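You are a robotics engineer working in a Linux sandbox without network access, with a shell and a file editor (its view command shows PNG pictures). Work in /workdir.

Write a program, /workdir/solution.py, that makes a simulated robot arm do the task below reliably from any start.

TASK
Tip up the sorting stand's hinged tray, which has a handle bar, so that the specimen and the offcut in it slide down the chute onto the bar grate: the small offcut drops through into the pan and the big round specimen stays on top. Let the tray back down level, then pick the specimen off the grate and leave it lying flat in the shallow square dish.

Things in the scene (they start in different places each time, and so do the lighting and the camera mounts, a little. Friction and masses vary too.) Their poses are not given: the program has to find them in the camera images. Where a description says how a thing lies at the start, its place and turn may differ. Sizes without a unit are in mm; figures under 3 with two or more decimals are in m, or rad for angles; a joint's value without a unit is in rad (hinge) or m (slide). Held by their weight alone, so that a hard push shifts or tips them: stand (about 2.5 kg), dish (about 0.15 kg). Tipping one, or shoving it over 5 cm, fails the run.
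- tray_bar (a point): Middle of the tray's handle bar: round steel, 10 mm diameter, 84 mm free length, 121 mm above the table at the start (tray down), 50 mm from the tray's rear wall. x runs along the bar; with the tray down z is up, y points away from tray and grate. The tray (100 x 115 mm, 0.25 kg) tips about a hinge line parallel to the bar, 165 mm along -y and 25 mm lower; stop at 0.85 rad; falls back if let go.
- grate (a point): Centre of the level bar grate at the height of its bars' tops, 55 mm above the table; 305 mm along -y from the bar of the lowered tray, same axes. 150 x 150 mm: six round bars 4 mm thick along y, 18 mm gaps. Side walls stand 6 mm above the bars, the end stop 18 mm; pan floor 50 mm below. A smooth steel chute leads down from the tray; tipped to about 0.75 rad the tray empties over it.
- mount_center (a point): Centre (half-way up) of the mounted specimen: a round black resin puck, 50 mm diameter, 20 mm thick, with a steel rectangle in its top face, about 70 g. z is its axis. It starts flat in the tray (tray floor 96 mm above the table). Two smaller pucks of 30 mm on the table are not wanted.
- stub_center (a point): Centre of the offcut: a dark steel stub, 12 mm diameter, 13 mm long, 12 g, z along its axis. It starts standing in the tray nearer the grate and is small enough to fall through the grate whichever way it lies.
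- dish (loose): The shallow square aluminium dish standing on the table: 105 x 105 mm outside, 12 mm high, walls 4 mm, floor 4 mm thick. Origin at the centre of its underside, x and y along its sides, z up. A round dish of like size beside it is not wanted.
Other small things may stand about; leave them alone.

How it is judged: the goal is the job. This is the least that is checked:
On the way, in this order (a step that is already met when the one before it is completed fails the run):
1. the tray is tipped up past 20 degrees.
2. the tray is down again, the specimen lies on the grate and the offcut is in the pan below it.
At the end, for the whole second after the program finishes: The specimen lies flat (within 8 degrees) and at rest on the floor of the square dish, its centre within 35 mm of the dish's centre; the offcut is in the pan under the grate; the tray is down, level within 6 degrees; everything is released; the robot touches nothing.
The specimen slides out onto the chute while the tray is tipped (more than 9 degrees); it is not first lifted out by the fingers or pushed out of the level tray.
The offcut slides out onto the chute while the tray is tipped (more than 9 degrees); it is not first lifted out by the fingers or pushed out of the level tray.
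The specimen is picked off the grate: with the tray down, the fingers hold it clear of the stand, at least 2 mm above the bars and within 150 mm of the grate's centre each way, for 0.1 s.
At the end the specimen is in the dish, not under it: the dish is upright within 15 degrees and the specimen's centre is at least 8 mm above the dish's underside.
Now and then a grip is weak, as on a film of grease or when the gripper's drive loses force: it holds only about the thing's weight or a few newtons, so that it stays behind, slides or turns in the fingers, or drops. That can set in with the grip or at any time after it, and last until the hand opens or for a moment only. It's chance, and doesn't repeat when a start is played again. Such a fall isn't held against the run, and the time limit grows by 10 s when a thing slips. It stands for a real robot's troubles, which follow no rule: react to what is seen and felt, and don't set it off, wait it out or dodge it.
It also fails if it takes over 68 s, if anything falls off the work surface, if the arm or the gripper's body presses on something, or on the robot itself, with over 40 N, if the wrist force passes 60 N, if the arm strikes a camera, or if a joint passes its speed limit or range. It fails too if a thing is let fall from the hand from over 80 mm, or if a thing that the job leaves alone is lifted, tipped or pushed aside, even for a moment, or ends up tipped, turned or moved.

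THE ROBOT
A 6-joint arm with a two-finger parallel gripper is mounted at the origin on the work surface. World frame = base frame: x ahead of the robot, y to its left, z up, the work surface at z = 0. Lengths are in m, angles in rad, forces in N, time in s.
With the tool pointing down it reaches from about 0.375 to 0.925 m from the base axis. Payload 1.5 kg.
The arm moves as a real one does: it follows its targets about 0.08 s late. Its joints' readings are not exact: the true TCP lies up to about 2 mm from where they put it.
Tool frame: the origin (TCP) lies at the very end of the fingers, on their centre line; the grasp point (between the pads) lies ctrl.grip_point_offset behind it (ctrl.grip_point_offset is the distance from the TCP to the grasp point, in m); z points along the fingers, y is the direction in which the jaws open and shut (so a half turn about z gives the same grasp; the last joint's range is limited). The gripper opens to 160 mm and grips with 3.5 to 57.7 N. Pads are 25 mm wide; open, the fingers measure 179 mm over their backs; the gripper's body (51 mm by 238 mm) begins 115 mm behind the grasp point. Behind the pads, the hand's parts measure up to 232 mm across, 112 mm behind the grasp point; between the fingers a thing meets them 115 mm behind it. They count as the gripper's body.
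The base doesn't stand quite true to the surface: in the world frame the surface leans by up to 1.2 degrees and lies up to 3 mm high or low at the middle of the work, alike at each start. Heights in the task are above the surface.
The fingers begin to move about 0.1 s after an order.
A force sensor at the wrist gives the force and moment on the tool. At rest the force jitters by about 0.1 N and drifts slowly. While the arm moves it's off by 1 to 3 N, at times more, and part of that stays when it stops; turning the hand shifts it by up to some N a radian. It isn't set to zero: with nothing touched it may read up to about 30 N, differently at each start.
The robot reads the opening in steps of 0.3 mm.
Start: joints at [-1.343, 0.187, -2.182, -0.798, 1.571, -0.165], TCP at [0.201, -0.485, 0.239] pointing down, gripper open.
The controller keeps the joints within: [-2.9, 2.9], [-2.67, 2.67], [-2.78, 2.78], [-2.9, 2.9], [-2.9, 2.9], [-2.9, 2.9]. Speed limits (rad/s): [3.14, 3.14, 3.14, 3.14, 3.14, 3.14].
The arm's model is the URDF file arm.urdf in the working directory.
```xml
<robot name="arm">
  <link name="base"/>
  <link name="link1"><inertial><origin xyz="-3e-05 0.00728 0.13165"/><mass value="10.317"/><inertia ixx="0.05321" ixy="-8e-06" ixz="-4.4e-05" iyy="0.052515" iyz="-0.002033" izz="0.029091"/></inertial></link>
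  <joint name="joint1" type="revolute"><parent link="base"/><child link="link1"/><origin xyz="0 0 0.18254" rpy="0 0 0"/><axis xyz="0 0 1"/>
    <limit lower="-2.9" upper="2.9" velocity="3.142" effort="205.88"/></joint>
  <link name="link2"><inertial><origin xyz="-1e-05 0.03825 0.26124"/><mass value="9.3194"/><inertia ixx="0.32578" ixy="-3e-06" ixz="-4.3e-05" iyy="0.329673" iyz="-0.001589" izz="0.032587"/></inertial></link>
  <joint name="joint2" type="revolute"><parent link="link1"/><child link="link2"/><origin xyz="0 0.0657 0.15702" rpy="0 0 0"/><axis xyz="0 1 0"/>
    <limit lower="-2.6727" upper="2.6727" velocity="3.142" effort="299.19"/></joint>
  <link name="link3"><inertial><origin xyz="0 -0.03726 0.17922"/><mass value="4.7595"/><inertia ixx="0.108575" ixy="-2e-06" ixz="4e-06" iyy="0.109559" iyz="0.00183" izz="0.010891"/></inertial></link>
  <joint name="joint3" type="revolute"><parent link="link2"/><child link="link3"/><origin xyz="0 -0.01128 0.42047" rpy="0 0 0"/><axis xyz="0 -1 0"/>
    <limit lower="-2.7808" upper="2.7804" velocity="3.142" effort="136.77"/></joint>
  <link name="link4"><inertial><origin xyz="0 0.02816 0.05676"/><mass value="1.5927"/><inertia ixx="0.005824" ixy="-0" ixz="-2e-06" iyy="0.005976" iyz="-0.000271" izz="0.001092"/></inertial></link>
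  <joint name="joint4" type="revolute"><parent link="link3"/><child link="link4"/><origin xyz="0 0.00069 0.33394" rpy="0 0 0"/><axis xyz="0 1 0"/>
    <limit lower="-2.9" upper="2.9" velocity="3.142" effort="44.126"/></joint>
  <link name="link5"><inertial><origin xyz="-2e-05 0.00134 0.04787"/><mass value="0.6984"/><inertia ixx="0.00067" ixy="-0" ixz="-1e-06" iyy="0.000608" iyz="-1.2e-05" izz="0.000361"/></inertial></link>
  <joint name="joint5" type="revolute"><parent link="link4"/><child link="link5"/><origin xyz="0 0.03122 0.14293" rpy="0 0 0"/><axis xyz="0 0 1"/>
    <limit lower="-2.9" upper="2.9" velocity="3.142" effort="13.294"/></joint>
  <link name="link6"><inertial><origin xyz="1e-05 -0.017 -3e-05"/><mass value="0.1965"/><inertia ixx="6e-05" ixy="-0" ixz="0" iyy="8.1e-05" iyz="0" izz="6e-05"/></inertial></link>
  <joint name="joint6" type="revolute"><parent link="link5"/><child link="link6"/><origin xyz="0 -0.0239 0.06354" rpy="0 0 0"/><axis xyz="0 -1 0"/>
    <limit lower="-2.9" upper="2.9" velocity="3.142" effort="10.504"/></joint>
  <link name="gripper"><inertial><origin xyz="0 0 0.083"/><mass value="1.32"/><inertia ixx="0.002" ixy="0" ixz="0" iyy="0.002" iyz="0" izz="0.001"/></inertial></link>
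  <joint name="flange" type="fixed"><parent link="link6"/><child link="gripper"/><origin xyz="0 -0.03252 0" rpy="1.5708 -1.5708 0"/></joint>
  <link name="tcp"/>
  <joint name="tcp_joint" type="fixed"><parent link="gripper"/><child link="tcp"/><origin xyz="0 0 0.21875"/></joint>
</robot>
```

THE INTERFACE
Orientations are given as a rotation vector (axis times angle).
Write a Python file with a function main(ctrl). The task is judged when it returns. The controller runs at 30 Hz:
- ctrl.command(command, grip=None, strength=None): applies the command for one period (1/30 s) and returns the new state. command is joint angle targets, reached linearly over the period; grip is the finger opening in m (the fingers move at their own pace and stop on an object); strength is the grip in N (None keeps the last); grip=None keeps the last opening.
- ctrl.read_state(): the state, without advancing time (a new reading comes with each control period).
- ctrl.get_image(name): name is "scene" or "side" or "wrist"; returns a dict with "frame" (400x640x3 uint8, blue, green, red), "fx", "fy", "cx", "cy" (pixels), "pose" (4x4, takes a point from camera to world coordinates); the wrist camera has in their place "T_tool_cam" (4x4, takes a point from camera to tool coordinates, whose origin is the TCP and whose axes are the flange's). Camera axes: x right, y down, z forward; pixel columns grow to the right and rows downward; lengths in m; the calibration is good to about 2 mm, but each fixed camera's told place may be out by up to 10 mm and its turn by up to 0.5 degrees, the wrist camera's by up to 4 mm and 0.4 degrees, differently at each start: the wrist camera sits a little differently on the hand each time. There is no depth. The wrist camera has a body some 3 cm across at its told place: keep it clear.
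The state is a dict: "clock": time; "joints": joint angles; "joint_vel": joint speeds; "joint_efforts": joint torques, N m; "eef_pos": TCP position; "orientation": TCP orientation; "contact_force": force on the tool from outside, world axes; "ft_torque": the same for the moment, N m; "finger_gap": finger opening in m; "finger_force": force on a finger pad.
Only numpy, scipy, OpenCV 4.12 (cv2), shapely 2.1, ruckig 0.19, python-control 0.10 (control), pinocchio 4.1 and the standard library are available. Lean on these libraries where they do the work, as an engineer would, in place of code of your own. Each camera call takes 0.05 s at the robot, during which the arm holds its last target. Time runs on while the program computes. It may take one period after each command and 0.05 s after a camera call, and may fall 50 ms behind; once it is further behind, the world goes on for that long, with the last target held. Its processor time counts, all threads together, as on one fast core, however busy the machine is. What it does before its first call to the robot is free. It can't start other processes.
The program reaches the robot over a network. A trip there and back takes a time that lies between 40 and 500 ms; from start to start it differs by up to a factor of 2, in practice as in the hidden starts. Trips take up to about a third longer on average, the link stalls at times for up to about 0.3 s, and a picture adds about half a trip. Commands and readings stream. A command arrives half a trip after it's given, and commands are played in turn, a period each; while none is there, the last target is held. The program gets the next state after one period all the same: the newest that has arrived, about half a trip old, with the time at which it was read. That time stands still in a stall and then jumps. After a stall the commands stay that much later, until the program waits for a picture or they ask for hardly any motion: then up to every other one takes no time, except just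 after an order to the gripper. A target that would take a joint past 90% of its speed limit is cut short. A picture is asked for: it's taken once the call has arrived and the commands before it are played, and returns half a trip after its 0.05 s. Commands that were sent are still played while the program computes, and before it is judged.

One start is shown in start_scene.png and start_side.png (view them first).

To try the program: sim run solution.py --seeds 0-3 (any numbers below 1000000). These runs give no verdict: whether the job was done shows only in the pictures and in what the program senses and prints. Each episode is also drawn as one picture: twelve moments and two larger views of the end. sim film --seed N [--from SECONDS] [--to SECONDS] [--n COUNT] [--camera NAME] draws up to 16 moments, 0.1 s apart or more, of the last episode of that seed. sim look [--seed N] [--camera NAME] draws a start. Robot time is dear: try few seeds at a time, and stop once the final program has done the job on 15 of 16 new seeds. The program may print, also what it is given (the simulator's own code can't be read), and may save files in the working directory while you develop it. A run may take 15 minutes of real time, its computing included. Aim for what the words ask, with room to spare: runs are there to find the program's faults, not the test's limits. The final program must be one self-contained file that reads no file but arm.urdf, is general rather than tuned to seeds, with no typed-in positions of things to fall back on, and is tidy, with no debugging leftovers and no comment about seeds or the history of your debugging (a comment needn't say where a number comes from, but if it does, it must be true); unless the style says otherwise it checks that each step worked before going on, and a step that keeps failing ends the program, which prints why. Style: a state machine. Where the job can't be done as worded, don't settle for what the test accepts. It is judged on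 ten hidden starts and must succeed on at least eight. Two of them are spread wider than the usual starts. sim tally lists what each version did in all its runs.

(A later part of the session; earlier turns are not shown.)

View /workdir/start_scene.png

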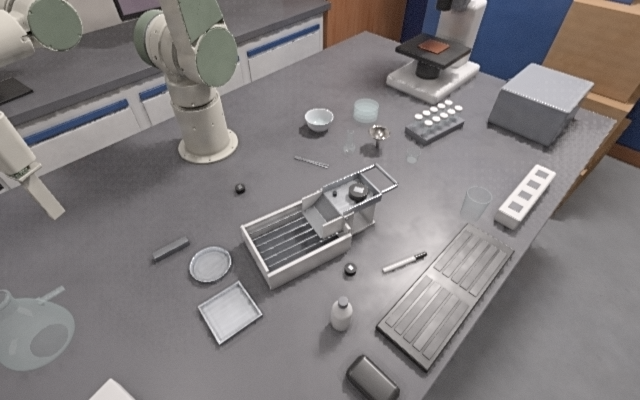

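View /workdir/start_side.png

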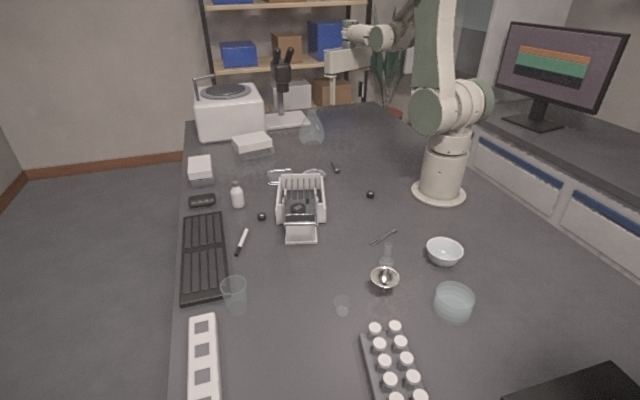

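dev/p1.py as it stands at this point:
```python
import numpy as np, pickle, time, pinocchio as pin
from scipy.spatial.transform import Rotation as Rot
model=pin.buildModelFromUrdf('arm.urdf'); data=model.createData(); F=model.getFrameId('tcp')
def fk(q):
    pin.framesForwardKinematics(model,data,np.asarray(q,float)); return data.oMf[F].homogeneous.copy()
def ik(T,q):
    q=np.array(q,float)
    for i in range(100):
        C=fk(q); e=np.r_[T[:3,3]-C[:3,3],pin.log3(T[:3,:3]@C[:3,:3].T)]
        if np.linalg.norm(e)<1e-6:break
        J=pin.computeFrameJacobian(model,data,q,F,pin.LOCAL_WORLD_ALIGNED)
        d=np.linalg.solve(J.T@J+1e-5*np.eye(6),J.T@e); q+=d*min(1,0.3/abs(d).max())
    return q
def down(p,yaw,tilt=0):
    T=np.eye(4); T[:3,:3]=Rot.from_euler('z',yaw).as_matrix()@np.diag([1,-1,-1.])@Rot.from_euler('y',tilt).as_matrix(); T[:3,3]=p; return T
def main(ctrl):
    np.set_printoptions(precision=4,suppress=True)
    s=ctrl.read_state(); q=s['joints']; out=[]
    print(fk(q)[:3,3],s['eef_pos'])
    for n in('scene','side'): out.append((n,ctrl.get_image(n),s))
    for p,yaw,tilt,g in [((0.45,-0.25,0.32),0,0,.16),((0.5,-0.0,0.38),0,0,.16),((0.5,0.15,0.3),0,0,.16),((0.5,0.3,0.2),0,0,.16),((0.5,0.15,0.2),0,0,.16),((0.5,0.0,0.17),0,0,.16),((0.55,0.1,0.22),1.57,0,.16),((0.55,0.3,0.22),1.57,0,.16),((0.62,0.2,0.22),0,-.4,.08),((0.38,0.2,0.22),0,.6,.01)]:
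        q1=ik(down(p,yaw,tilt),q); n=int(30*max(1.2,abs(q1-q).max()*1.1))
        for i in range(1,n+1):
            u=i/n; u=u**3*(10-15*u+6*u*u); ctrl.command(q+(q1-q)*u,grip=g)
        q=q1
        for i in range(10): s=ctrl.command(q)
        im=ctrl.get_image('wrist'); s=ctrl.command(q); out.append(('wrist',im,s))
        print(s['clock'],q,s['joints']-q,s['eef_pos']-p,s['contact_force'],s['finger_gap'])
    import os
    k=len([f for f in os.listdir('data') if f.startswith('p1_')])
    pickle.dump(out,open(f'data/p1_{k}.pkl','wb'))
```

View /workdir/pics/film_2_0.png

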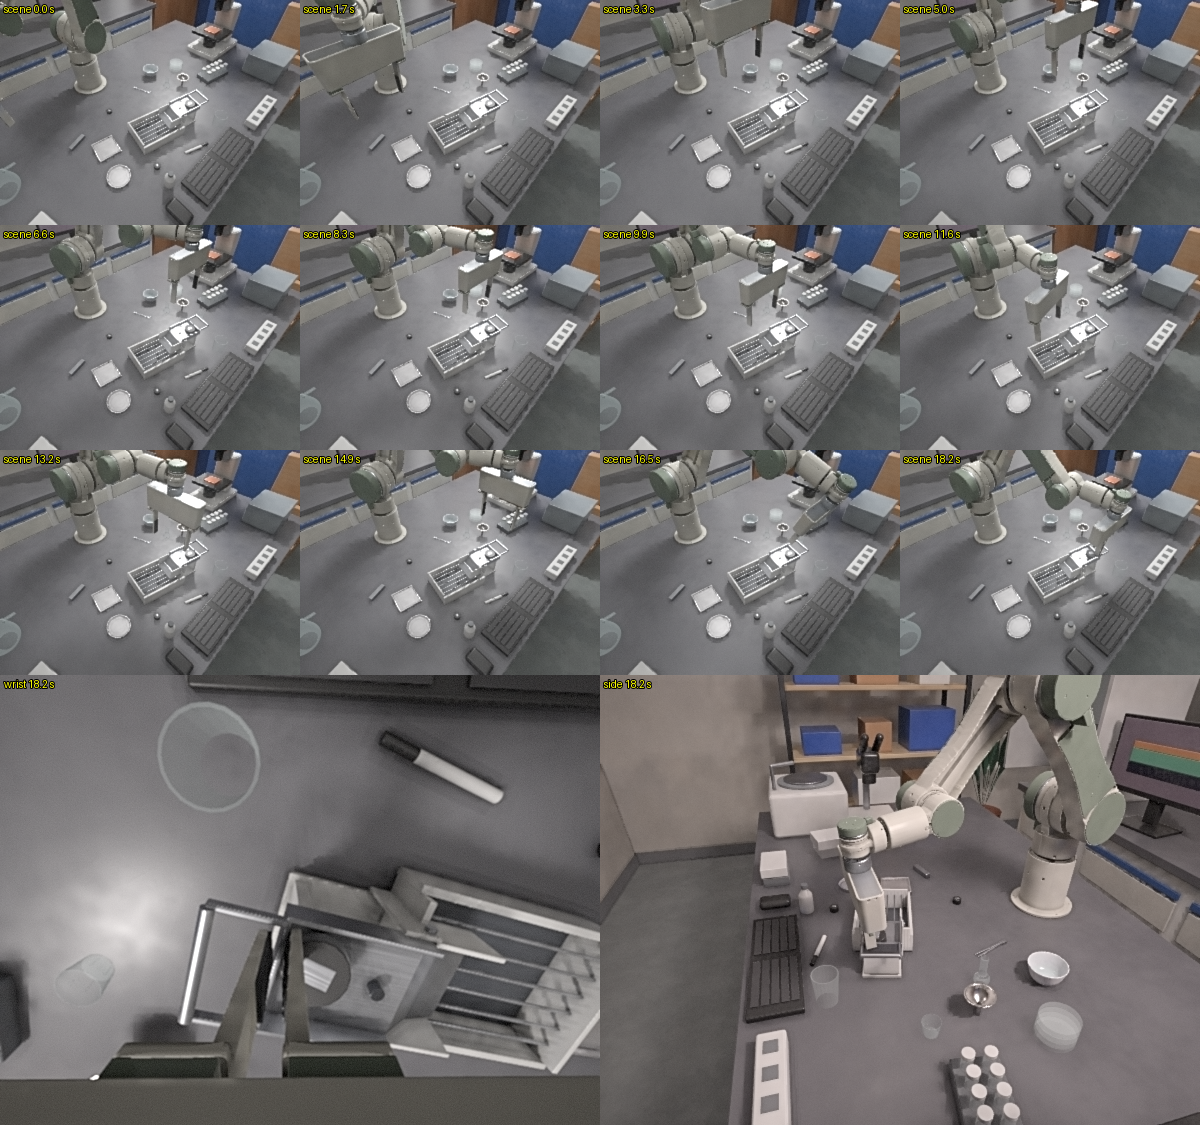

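```bash
cd /workdir; python - <<'E'
s=open('dev/p1.py').read()
s=s.replace(",((0.62,0.2,0.22),0,-.4,.08),((0.38,0.2,0.22),0,.6,.01)]",",((0.62,0.2,0.24),0,-.4,.08),((0.5,0.2,0.24),0,0,.01)]")
s=s.replace("q1=ik(down(p,yaw,tilt),q);","T0=fk(q);T1=down(p,yaw,tilt);q1=ik(T1,q);")
s=s.replace("ctrl.command(q+(q1-q)*u,grip=g)","T=np.eye(4);T[:3,3]=T0[:3,3]*(1-u)+T1[:3,3]*u;T[:3,:3]=T0[:3,:3]@pin.exp3(u*pin.log3(T0[:3,:3].T@T1[:3,:3]));q=ik(T,q);ctrl.command(q,grip=g)")
open('dev/p1.py','w').write(s)
E
sim run dev/p1.py --seeds 0; python -c "
import pickle,cv2,numpy as np
o=pickle.load(open('data/p1_0.pkl','rb'))
im=[x[1]['frame'] for x in o]
cv2.imwrite('m.png',np.vstack([np.hstack(im[i:i+3]) for i in (0,3,6,9)]))"
```

View /workdir/m.png

```text
seed 0: ran (20.07 s)
  peaks (forces smoothed over 0.04 s; joint_speed as a share of its limit): {'wrist_N': 2.76, 'joint_speed': 0.55}
  printed:
    [ 0.2004 -0.4829  0.2345] [ 0.2004 -0.4829  0.2345]
    2.1583 [-0.6756  0.0251 -2.0616 -0.5159  1.5708 -0.6756] [-0.0008 -0.0002 -0.0004  0.0007 -0.0001 -0.    ] [-0.0005 -0.0001 -0.0003] [  2.4554   8.5757 -15.85  ] 0.159929
    3.9167 [-0.1735 -0.0748 -1.9613 -0.3157  1.5708 -0.1735] [-0.0004 -0.0001 -0.0003  0.     -0.0001  0.    ] [-0.0001 -0.0002 -0.0001] [  2.433    8.3568 -15.7587] 0.159929
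    5.6833 [ 0.1253  0.0704 -2.0833 -0.5829  1.5708  0.1253] [ 0.0001  0.      0.0001 -0.0001  0.      0.0001] [0.0001 0.0001 0.0001] [  2.5736   8.3113 -15.4973] 0.159929
    7.45 [ 0.3918  0.3773 -2.0637 -0.8702  1.5708  0.3918] [ 0.0002 -0.0004 -0.     -0.0003  0.      0.0001] [0.0001 0.0002 0.0003] [  2.5177   8.3957 -15.6434] 0.159929
    9.225 [ 0.1253  0.2685 -2.2428 -0.9406  1.5708  0.1253] [-0.0002 -0.0005  0.0001 -0.0001  0.     -0.0001] [ 0.0002 -0.0001  0.0003] [  2.3686   8.36   -15.6606] 0.159929
    10.975 [-0.1735  0.3114 -2.3401 -1.0807  1.5708 -0.1735] [-0.0002  0.      0.     -0.0001 -0.0001 -0.0001] [ 0.     -0.0001  0.    ] [  2.5147   8.3042 -15.4695] 0.159929
    13.0583 [ 0.0248  0.2922 -2.1113 -0.8327  1.5708 -1.5452] [ 0.0004 -0.     -0.0003 -0.0001  0.0001 -0.0001] [-0.0002  0.0002 -0.0001] [  3.2421   5.272  -15.6254] 0.159929
    14.825 [ 0.3611  0.418  -1.907  -0.7542  1.5708 -1.2089] [ 0.0001  0.0003 -0.0005  0.0001 -0.0001  0.0001] [-0.0003 -0.0001 -0.0004] [  3.0339   5.3575 -15.6119] 0.159929
    16.8583 [ 0.1537  0.6168 -1.2881  0.0617  1.6304  0.1417] [-0.0004  0.0003 -0.0002 -0.0002 -0.0001  0.    ] [ 0.     -0.0002 -0.0002] [  2.6013   8.4715 -14.8697] 0.080135
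    18.6833 [ 0.2195  0.2116 -2.1419 -0.7827  1.5708  0.2195] [ 0.0004 -0.0001  0.001   0.0002  0.0001 -0.    ] [0.0004 0.0003 0.0004] [  2.4671   8.3336 -15.3999] 0.009889
seed 0 drawn, picture: /workdir/pics/film_3_0.png
1 run
```

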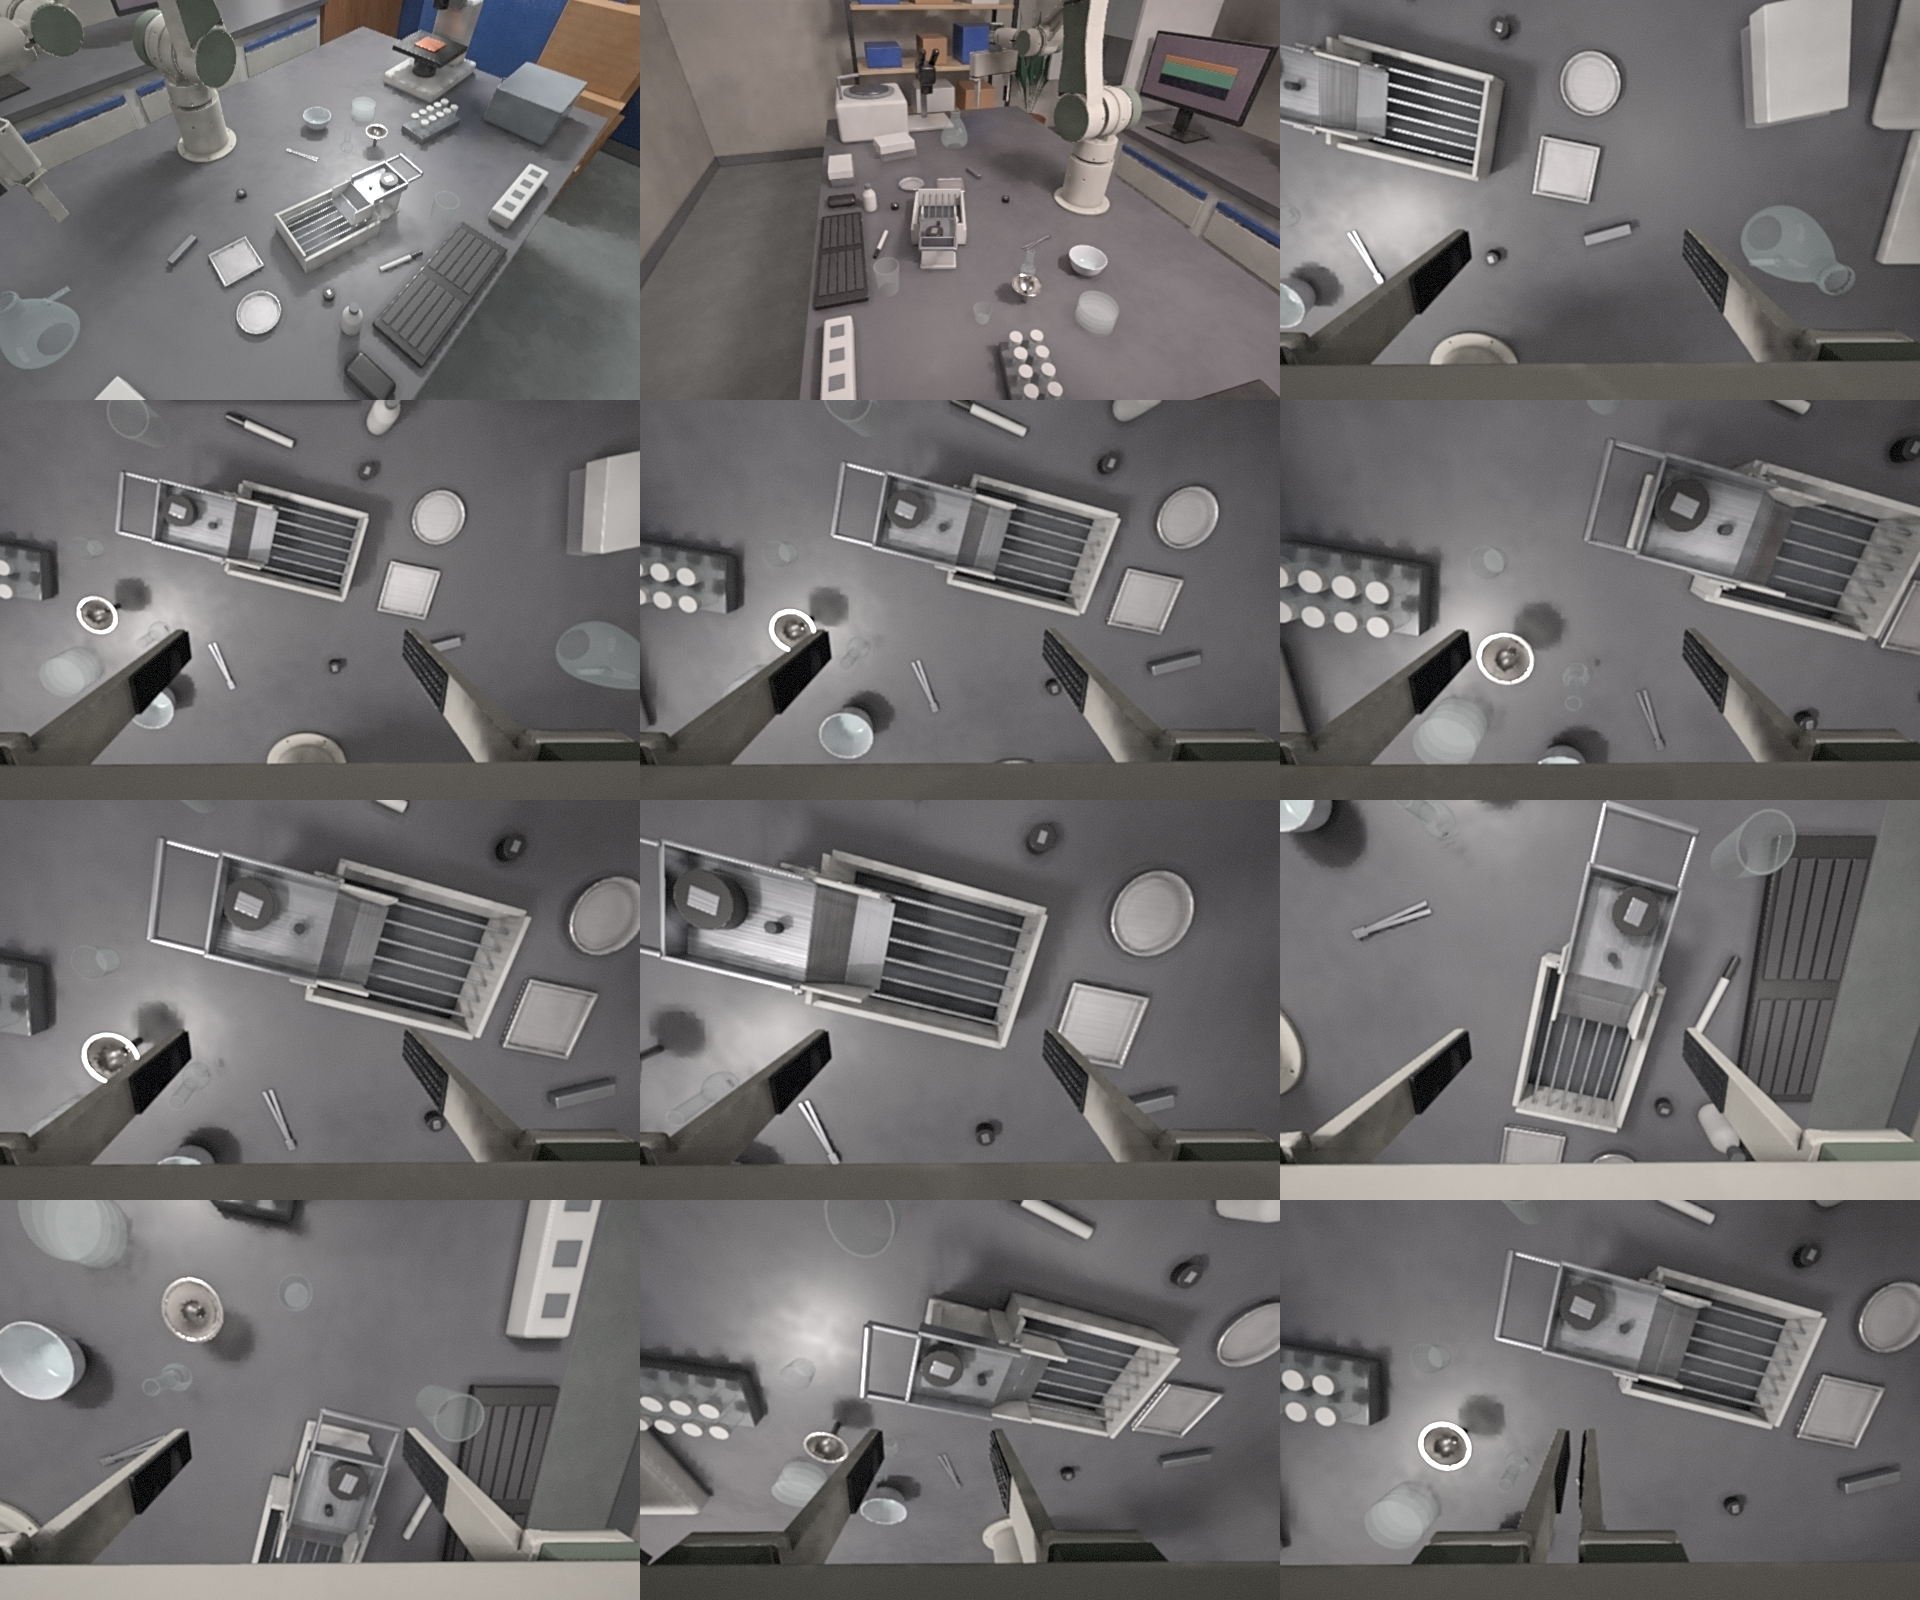

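```bash
cd /workdir; python -c "
import pickle,cv2,numpy as np
o=pickle.load(open('data/p1_0.pkl','rb'))
a=cv2.resize(o[6][1]['frame'][20:270,130:610],None,fx=3.5,fy=3.5,interpolation=cv2.INTER_CUBIC)
b=cv2.resize(o[7][1]['frame'][30:280,0:480],None,fx=3.5,fy=3.5,interpolation=cv2.INTER_CUBIC)
cv2.imwrite('m.png',np.vstack([a,b]))"
```

View /workdir/m.png

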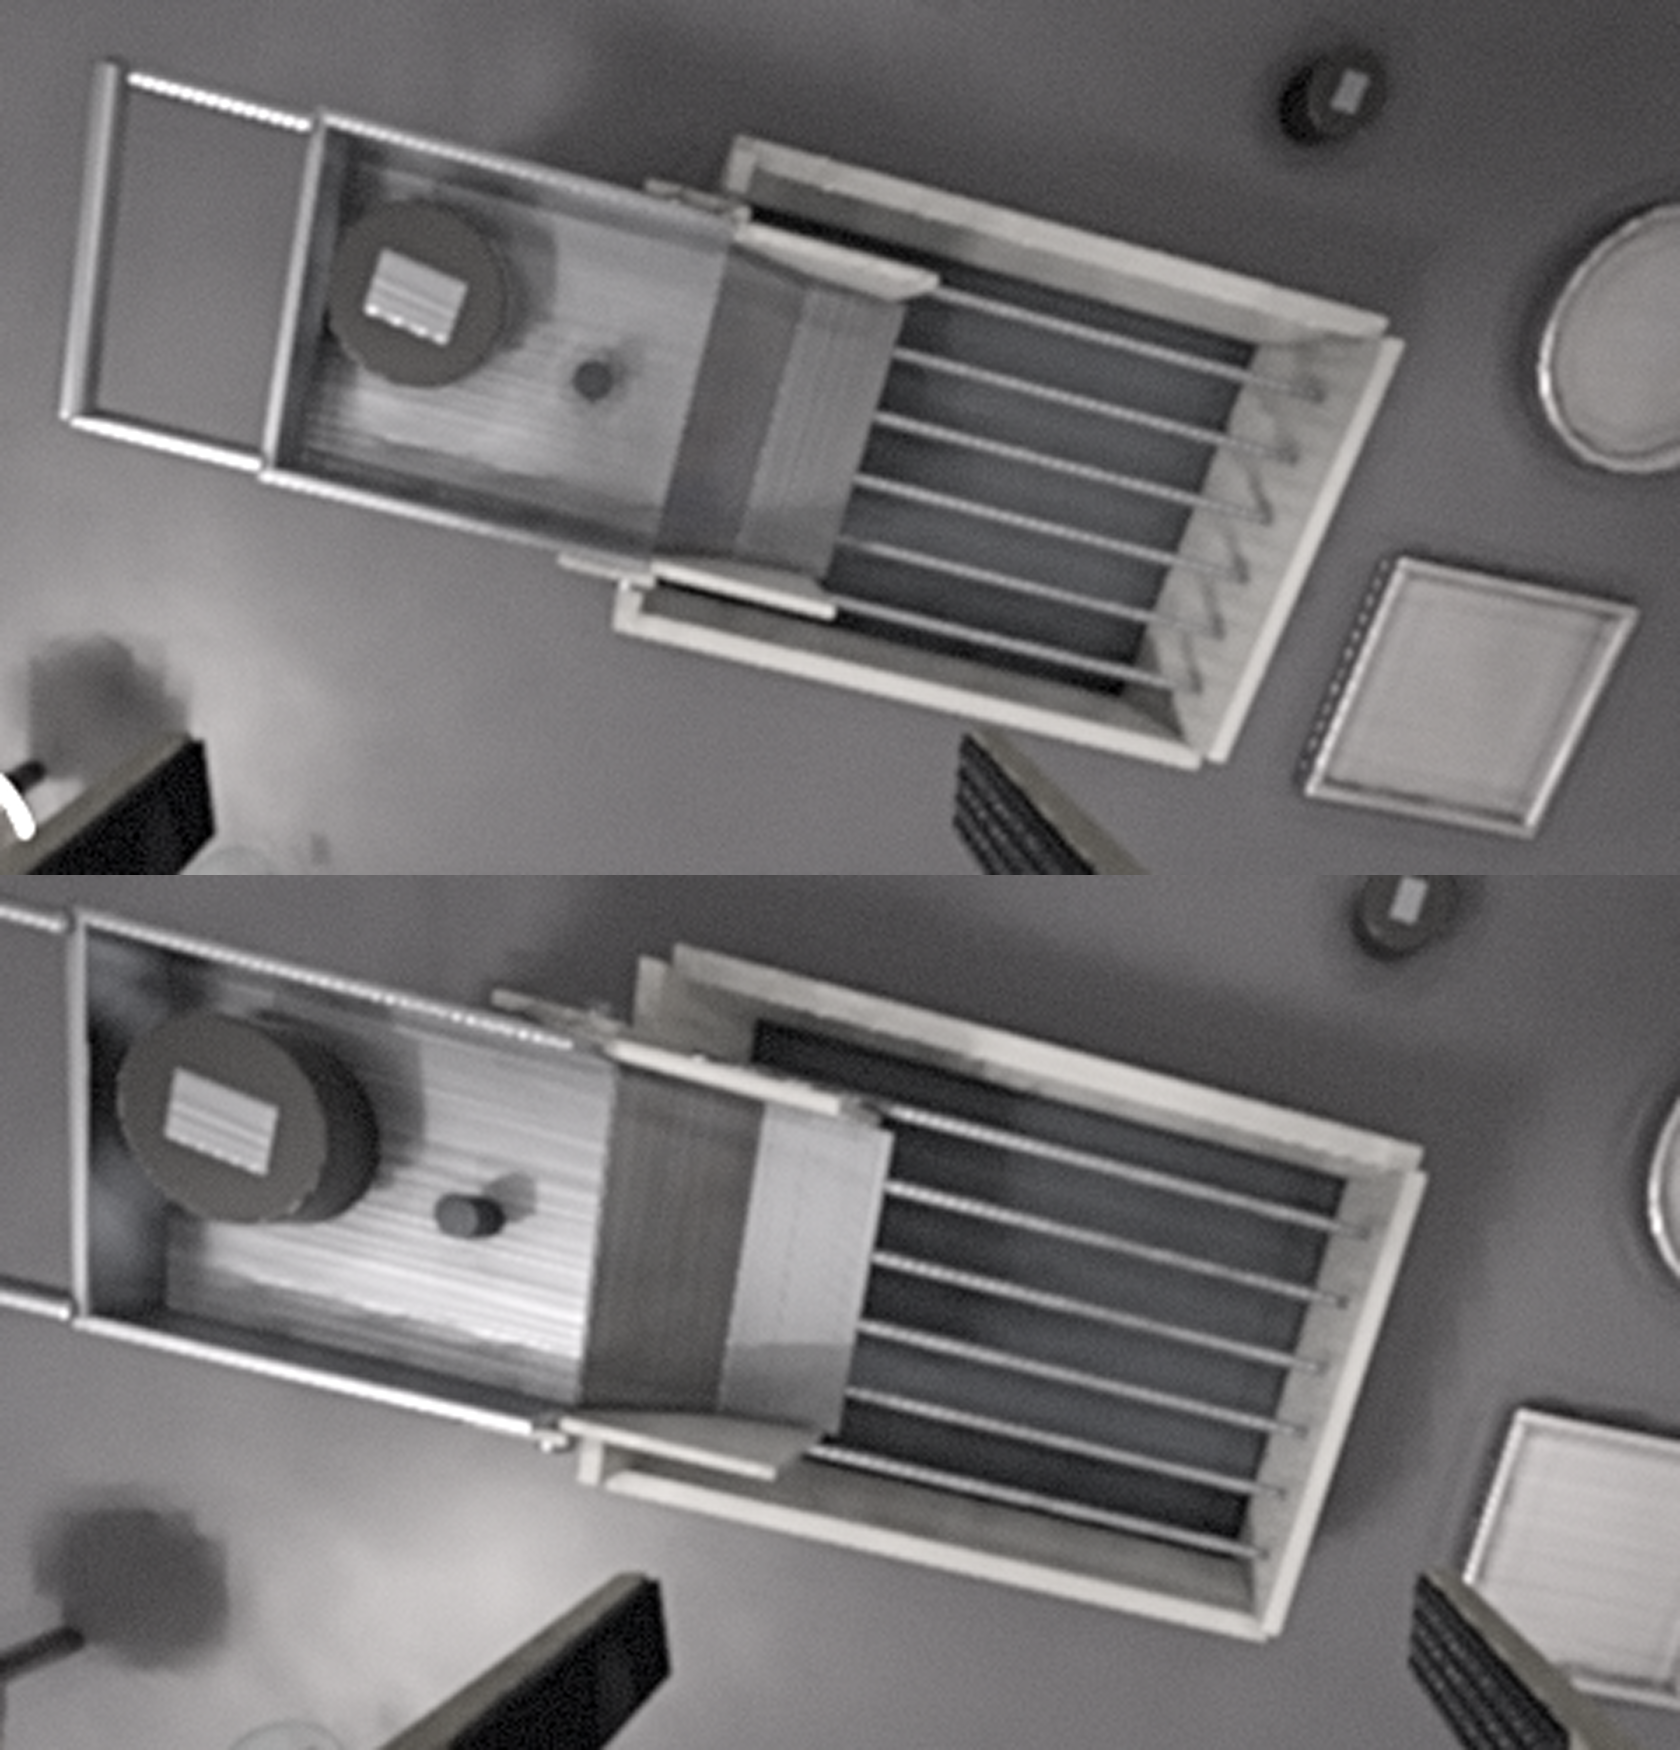

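```bash
cd /workdir; cat > dev/tri.py <<'E'
import pickle,cv2,numpy as np
from scipy.spatial.transform import Rotation as Rot
o=pickle.load(open('data/p1_0.pkl','rb'))
def cam(k):
    n,im,s=o[k]
    T=np.eye(4);T[:3,:3]=Rot.from_rotvec(s['orientation']).as_matrix();T[:3,3]=s['eef_pos']
    return T@im['T_tool_cam'],im
def ray(k,u,v):
    T,im=cam(k); d=T[:3,:3]@[(u-im['cx'])/im['fx'],(v-im['cy'])/im['fy'],1]; return T[:3,3],d/np.linalg.norm(d)
def tri(a,b):
    rs=[ray(6,130+(a[0]+.5)/3.5-.5,20+(a[1]+.5)/3.5-.5),ray(7,(b[0]+.5)/3.5-.5,30+(b[1]-875+.5)/3.5-.5)]
    A=sum(np.eye(3)-np.outer(d,d) for c,d in rs);B=sum((np.eye(3)-np.outer(d,d))@c for c,d in rs);return np.linalg.solve(A,B)
P=dict(endA=((1404,340),(1427,1173)),endB=((1223,763),(1280,1636)),wallA=((738,135),(678,944)),rearA=((322,117),(80,915)),rearB=((266,474),(80,1322)),
 chuteA=((905,310),(893,1133)),chuteB=((829,578),(838,1435)),cwB=((833,617),(773,1478)),cwB0=((655,568),(562,1422)),cwA0=((738,230),(605,1047)),hingeB=((652,552),(580,1402)),hingeA=((728,245),(614,1068)),kinkA=((805,292),(763,1103)),puck=((415,296),(221,1122)),stub=((592,379),(459,1216)))
P={k:tri(*v) for k,v in P.items()}
e=(P['endA']+P['endB'])/2;r=(P['rearA']+P['rearB'])/2
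y=r-e;y[2]=0;y/=np.linalg.norm(y);x=np.cross(y,[0,0,1]);R=np.c_[x,y,[0,0,1]]
org=r-y*0.255;org[2]=0.055
np.set_printoptions(precision=1,suppress=True)
print(org*1000,np.arctan2(x[1],x[0]))
for k,v in P.items():print(k,(v-org)@R*1000)
out=[]
for k,z in((6,-.002),(7,-.002),(6,.006),(6,.018),(6,.066),(8,.066)):
    T,im=cam(k);X,Y=np.meshgrid(np.arange(-.11,.11,.0005),np.arange(-.11,.33,.0005),indexing='ij')
    C=(np.stack([X,Y,X*0+z],-1)@R.T+org-T[:3,3])@T[:3,:3]
    a=cv2.remap(im['frame'],(C[...,0]/C[...,2]*im['fx']+im['cx']).astype('f4'),(C[...,1]/C[...,2]*im['fy']+im['cy']).astype('f4'),cv2.INTER_CUBIC)
    a[20::100,::3]=(0,0,255);a[::3,20::100]=(0,0,255);out.append(a)
cv2.imwrite('m.png',np.vstack([np.hstack(out[i:i+2]) for i in(0,2,4)]))
E
python dev/tri.py
```

View /workdir/m.png

```text
[539.3 -16.1  55. ] -0.2484996209425576
endA [ 76.1 -78.3   9.8]
endB [-76.1 -79.6  10.4]
wallA [ 83.1 147.5   1.7]
rearA [ 47.5 255.3  61.6]
rearB [-47.5 254.7  64.4]
chuteA [47.4 78.9 -2.9]
chuteB [-47.   77.6   2.2]
cwB [-51.   83.5  47.4]
cwB0 [-48.7 141.2  50.3]
cwA0 [ 49.6 142.3  47.3]
hingeB [-46.1 142.7  38.2]
hingeA [ 45.8 143.5  39.2]
kinkA [ 44.7 114.7   8.1]
puck [  9.7 223.6  61.3]
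stub [  0.  172.4  51. ]
```

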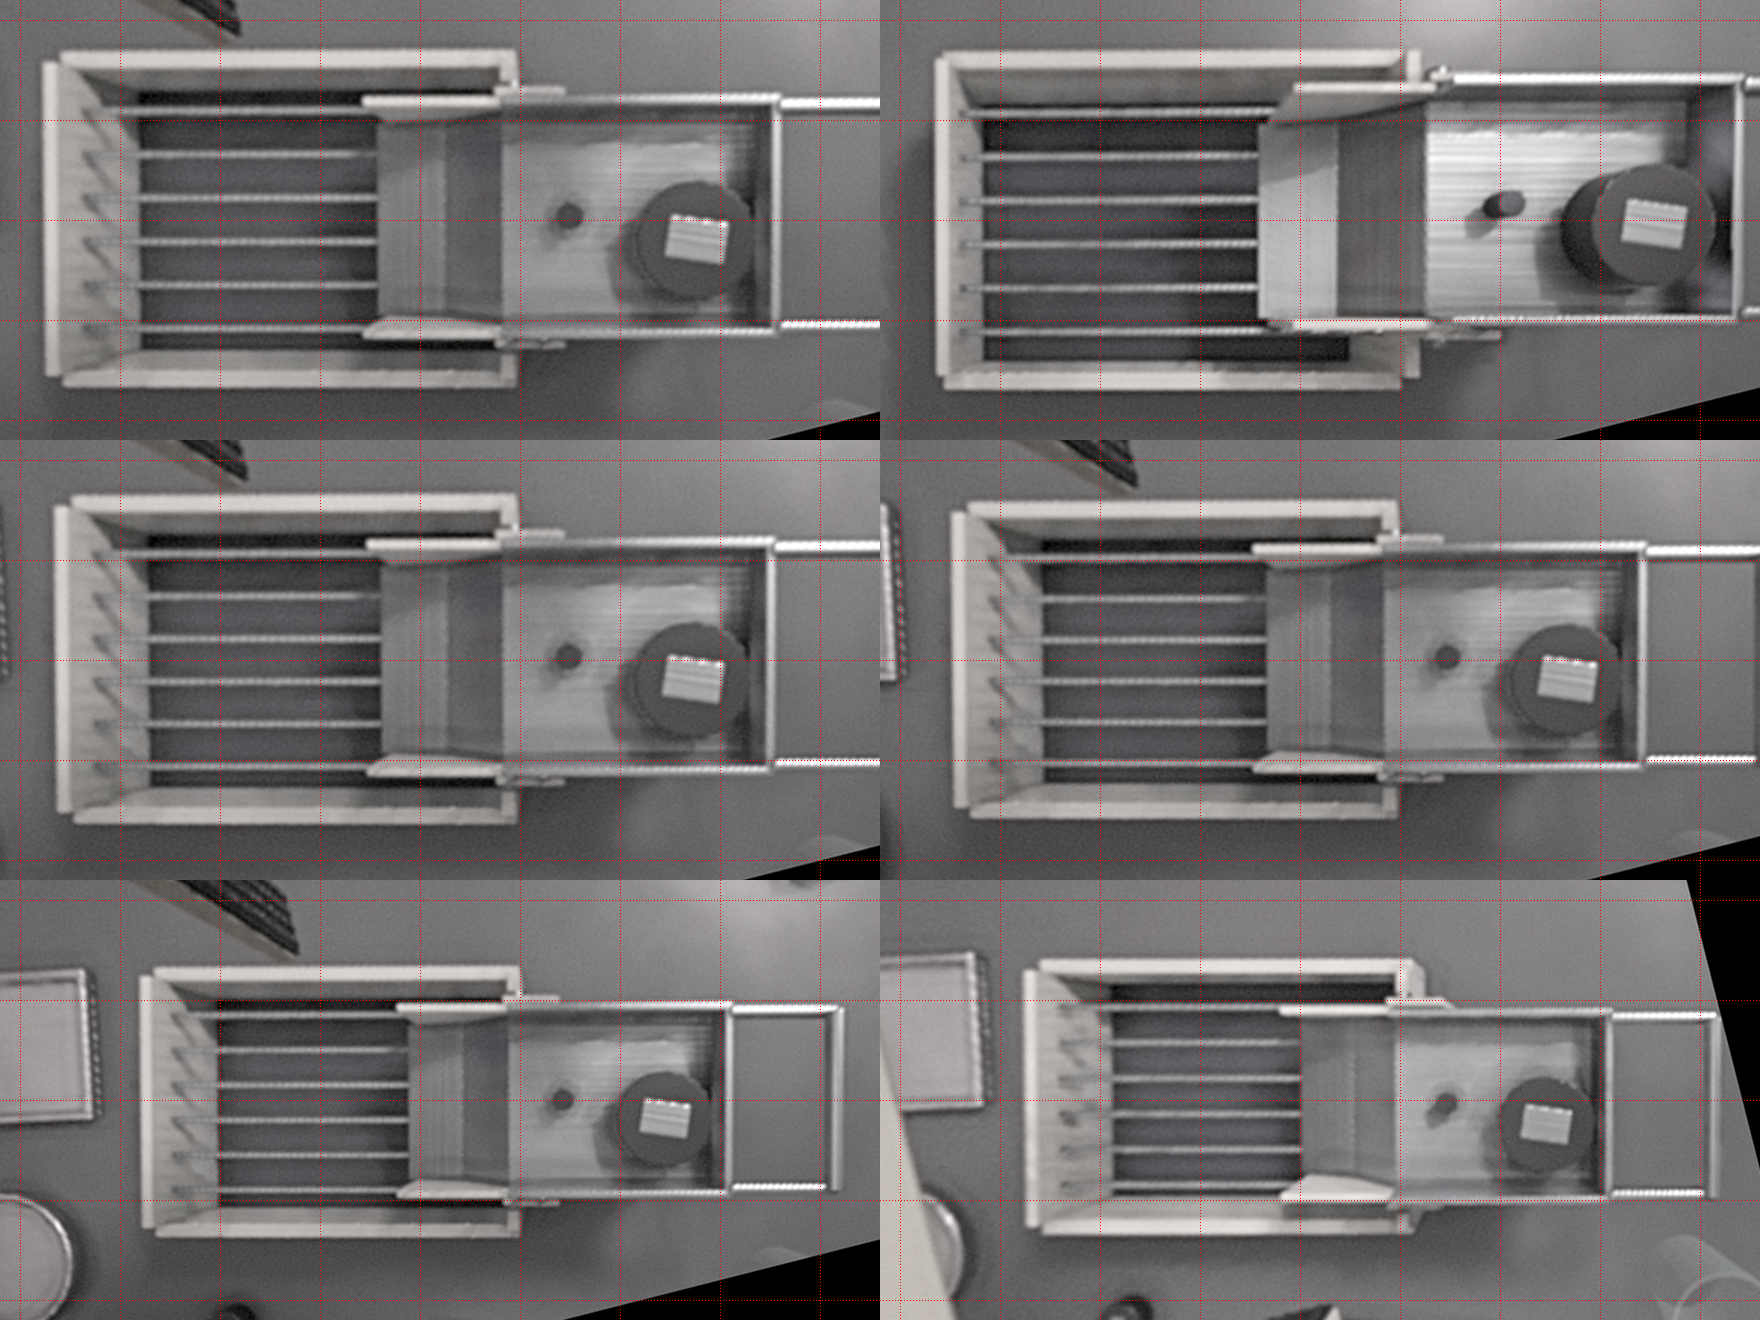

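```bash
cd /workdir; cat > dev/vis.py <<'E'
import numpy as np, cv2
from scipy.optimize import least_squares
from scipy.spatial.transform import Rotation
from scipy.ndimage import gaussian_filter1d
cv2.setNumThreads(1)
MM=1e-3
def pose(p=(0,0,0),rotvec=(0,0,0)):
    T=np.eye(4);T[:3,:3]=Rotation.from_rotvec(rotvec).as_matrix();T[:3,3]=p;return T
def apply(T,p): return np.asarray(p)@T[:3,:3].T+T[:3,3]
class View:
    def __init__(s,image,tool):
        s.gray=cv2.cvtColor(image['frame'],cv2.COLOR_BGR2GRAY).astype(np.float32)
        s.f=np.array([image['fx'],image['fy']]);s.c=np.array([image['cx'],image['cy']])
        s.tool=tool;s.mount=np.array(image['T_tool_cam'])
    def project(s,pts,fix=np.eye(4)):
        c=apply(np.linalg.inv(s.tool@s.mount@fix),pts)
        return c[...,:2]/np.maximum(c[...,2:],1e-3)*s.f+s.c
    def sample(s,px):
        return cv2.remap(s.gray,px.astype(np.float32),None,cv2.INTER_LINEAR,borderMode=cv2.BORDER_CONSTANT,borderValue=np.nan)
# axis, across, height, from, to, width
RIDGES=[(1,x,-2,-50,65,4) for x in(-55,-33,-11,11,33,55)]+[(1,x,6,-65,130,8) for x in(-79,79)]+[(0,-78,18,-68,68,6)]+[(1,x,66,160,245,3) for x in(-48.5,48.5)]+[(0,253.5,66,-40,40,3)]+[(1,x,66,262,295,5) for x in(-45,45)]+[(0,305,66,-38,38,8)]
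def samples(ridges,step=6):
    P=[];N=[];W=[];I=[]
    for i,(ax,a,z,lo,hi,w) in enumerate(ridges):
        for t in np.arange(lo,hi+.1,step):
            P.append((a,t,z) if ax else (t,a,z));N.append((1,0,0) if ax else (0,1,0));W.append(w);I.append(i)
    return np.array(P)*MM,np.array(N,float),np.array(W)*MM,np.array(I)
def measure(view,T,fix,P,N,W,reach):
    s=np.arange(-reach,reach+1e-6,.25*MM)
    def at(off): return view.sample(view.project(apply(T,P[:,None]+N[:,None]*(s[None]+off[:,None])[...,None]),fix))
    h=np.maximum(W/2,1.8*MM);e=1.2*MM
    r=at(-h+e)-at(-h-e)+at(h-e)-at(h+e)
    ok=np.isfinite(r).all(1);r=gaussian_filter1d(np.nan_to_num(r),2,axis=1)
    k=r.argmax(1);ok&=(k>0)&(k<len(s)-1)&(r.max(1)>15)
    Q=apply(T,P+N*s[k,None]);px=view.project(Q,fix)
    t=view.project(apply(T,P+N*s[k,None]+np.cross(N,[0,0,1e-3])),fix)-px
    n=t[:,::-1]*[1,-1];n/=np.linalg.norm(n,axis=1,keepdims=True)
    return ok,px,n,s[k]
def fit(views,T,ridges=RIDGES,reaches=(8,4,3),cam=True):
    P,N,W,I=samples(ridges);x=np.zeros(12)
    sig=np.r_[[.05]*3,[.02,.02,.1],[2e-3 if cam else 1e-6]*3,[.004 if cam else 1e-6]*3]
    for reach in reaches:
        M=[measure(v,T@pose(x[:3],x[3:6]),pose(x[6:9],x[9:]),P,N,W,reach*MM) for v in views]
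        def res(x):
            Pw=apply(T@pose(x[:3],x[3:6]),P);fix=pose(x[6:9],x[9:])
            return np.concatenate([((v.project(Pw[ok],fix)-px[ok])*n[ok]).sum(1) for v,(ok,px,n,_) in zip(views,M)]+[x/sig*2])
        r=least_squares(res,x,loss='soft_l1',f_scale=.5,x_scale=sig,max_nfev=10);x=r.x
    return T@pose(x[:3],x[3:6]),pose(x[6:9],x[9:]),r.fun[:-12],x
E
cat > dev/t1.py <<'E'
import sys;sys.path.insert(0,'dev')
from vis import *
import pickle,time
np.set_printoptions(precision=2,suppress=True,linewidth=200)
o=pickle.load(open('data/p1_0.pkl','rb'))
V=[View(im,pose(s['eef_pos'],s['orientation'])) for n,im,s in o[2:]]
T=pose((.5393,-.0161,.055),(0,0,-.2485))
P,N,W,I=samples(RIDGES)
for idx,cam in [([i],False) for i in (1,2,4,5,6,8,9)]+[([1,4,5,6,8,9],False),([1,4,5,6,8,9],True),([4,6],True)]:
    t=time.time();S,fix,r,x=fit([V[i] for i in idx],T,cam=cam)
    print(idx,S[:3,3]*1e3,np.degrees(x[3:6]),'bar',apply(S,[0,.305,.066])*1e3,x[6:9]*1e3,np.degrees(x[9:]),len(r),np.median(abs(r)),time.time()-t)
S,fix,r,x=fit([V[i] for i in [1,4,5,6,8,9]],T)
for i in [1,2,4,5,6,8,9]:
    ok,px,n,s=measure(V[i],S,fix,P,N,W,.004)
    print(i,np.array([np.median(s[ok&(I==k)])*1e3 if (ok&(I==k)).sum()>3 else np.nan for k in range(len(RIDGES))]))
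E
python dev/t1.py; python -c "
import pickle,cv2,numpy as np
o=pickle.load(open('data/p1_0.pkl','rb'))
f=lambda k,x:cv2.resize(o[k][1]['frame'][215:335,x:x+110],None,fx=6,fy=6,interpolation=cv2.INTER_CUBIC)
a=np.vstack([np.hstack([f(k,100),f(k,385)]) for k in (2,8)])
cv2.imwrite('m.png',(255*(a/255)**.6).astype('u1'))"
```

View /workdir/m.png

```text
[1] [542.14 -10.97  53.69] [ 0.55 -0.1   0.13] bar [616.22 284.23 122.62] [ 0.  0. -0.] [-0.  0.  0.] 273 0.1067860606367449 0.20263957977294922
[2] [540.11 -11.33  51.05] [ 0.36 -0.06  0.15] bar [614.16 284.1  118.98] [ 0.  0. -0.] [-0.  0.  0.] 277 0.15216365552209243 0.14265847206115723
[4] [539.74 -12.47  50.69] [ 0.61 -0.05  0.13] bar [613.83 282.65 119.95] [ 0.  0. -0.] [-0.  0.  0.] 272 0.2132115592738808 0.13108372688293457
[5] [540.97 -12.28  52.99] [-0.98  0.19  0.26] bar [615.1  284.69 113.78] [ 0.  0. -0.] [ 0. -0. -0.] 257 0.2139025597252357 0.1509244441986084
[6] [542.92 -15.2   51.35] [-0.11  0.11  0.15] bar [617.32 280.72 116.76] [-0.  0. -0.] [0. 0. 0.] 262 0.21700318727578494 0.1554279327392578
[8] [539.7  -11.46  51.1 ] [ 0.13  0.82 -0.13] bar [616.27 283.62 117.78] [ 0.  0. -0.] [0. 0. 0.] 247 0.18499609263505634 0.16866302490234375
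[9] [539.73 -11.76  50.39] [0.38 0.1  0.15] bar [613.96 283.61 118.43] [ 0.  0. -0.] [0. 0. 0.] 271 0.1675852568334881 0.14203524589538574
[1, 4, 5, 6, 8, 9] [540.26 -11.88  51.01] [-0.33  0.55  0.19] bar [614.99 284.2  115.28] [-0. -0. -0.] [-0.  0. -0.] 1353 0.4816773177042022 0.7676694393157959
[1, 4, 5, 6, 8, 9] [544.   -12.43  50.24] [-0.66  0.55  0.6 ] bar [616.7  284.54 112.73] [-3.   -5.01 -0.17] [-0.28  0.5  -0.26] 1551 0.22431206195368944 0.8824448585510254
[4, 6] [543.04 -12.14  50.52] [ 0.18 -0.03  0.15] bar [617.2  283.49 117.49] [-0.3  -2.95 -0.15] [0.05 0.07 0.02] 533 0.18783629756696077 0.20286917686462402
1 [-0.25 -0.25  0.    0.25  0.25  0.25  0.    0.75 -0.25  0.75 -0.25 -0.5  -0.75 -0.25   nan]
2 [-0.5  -0.5  -0.25 -0.25 -0.25  0.   -0.5   0.    0.25  0.5  -1.   -0.87 -1.   -0.37  3.  ]
4 [-0.25 -0.25  0.    0.    0.25  0.25 -0.25  0.25  0.25  0.5  -0.75 -0.87 -1.    0.38  3.13]
5 [-0.37 -0.5  -0.25  0.    0.25  0.25 -0.25  0.75  0.    0.5  -0.5  -0.25   nan   nan   nan]
6 [-0.25 -0.25  0.    0.25  0.5   0.5  -0.5   1.    0.    0.25 -1.    0.   -1.12  0.25   nan]
8 [-0.87 -0.75 -0.5  -0.25  0.    0.    0.25  0.    1.    2.25  1.   -0.25 -1.62 -0.5    nan]
9 [-0.25 -0.25  0.    0.    0.25  0.25 -0.25  0.25  0.5   0.75 -0.25 -1.   -0.62  0.38  2.5 ]
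```

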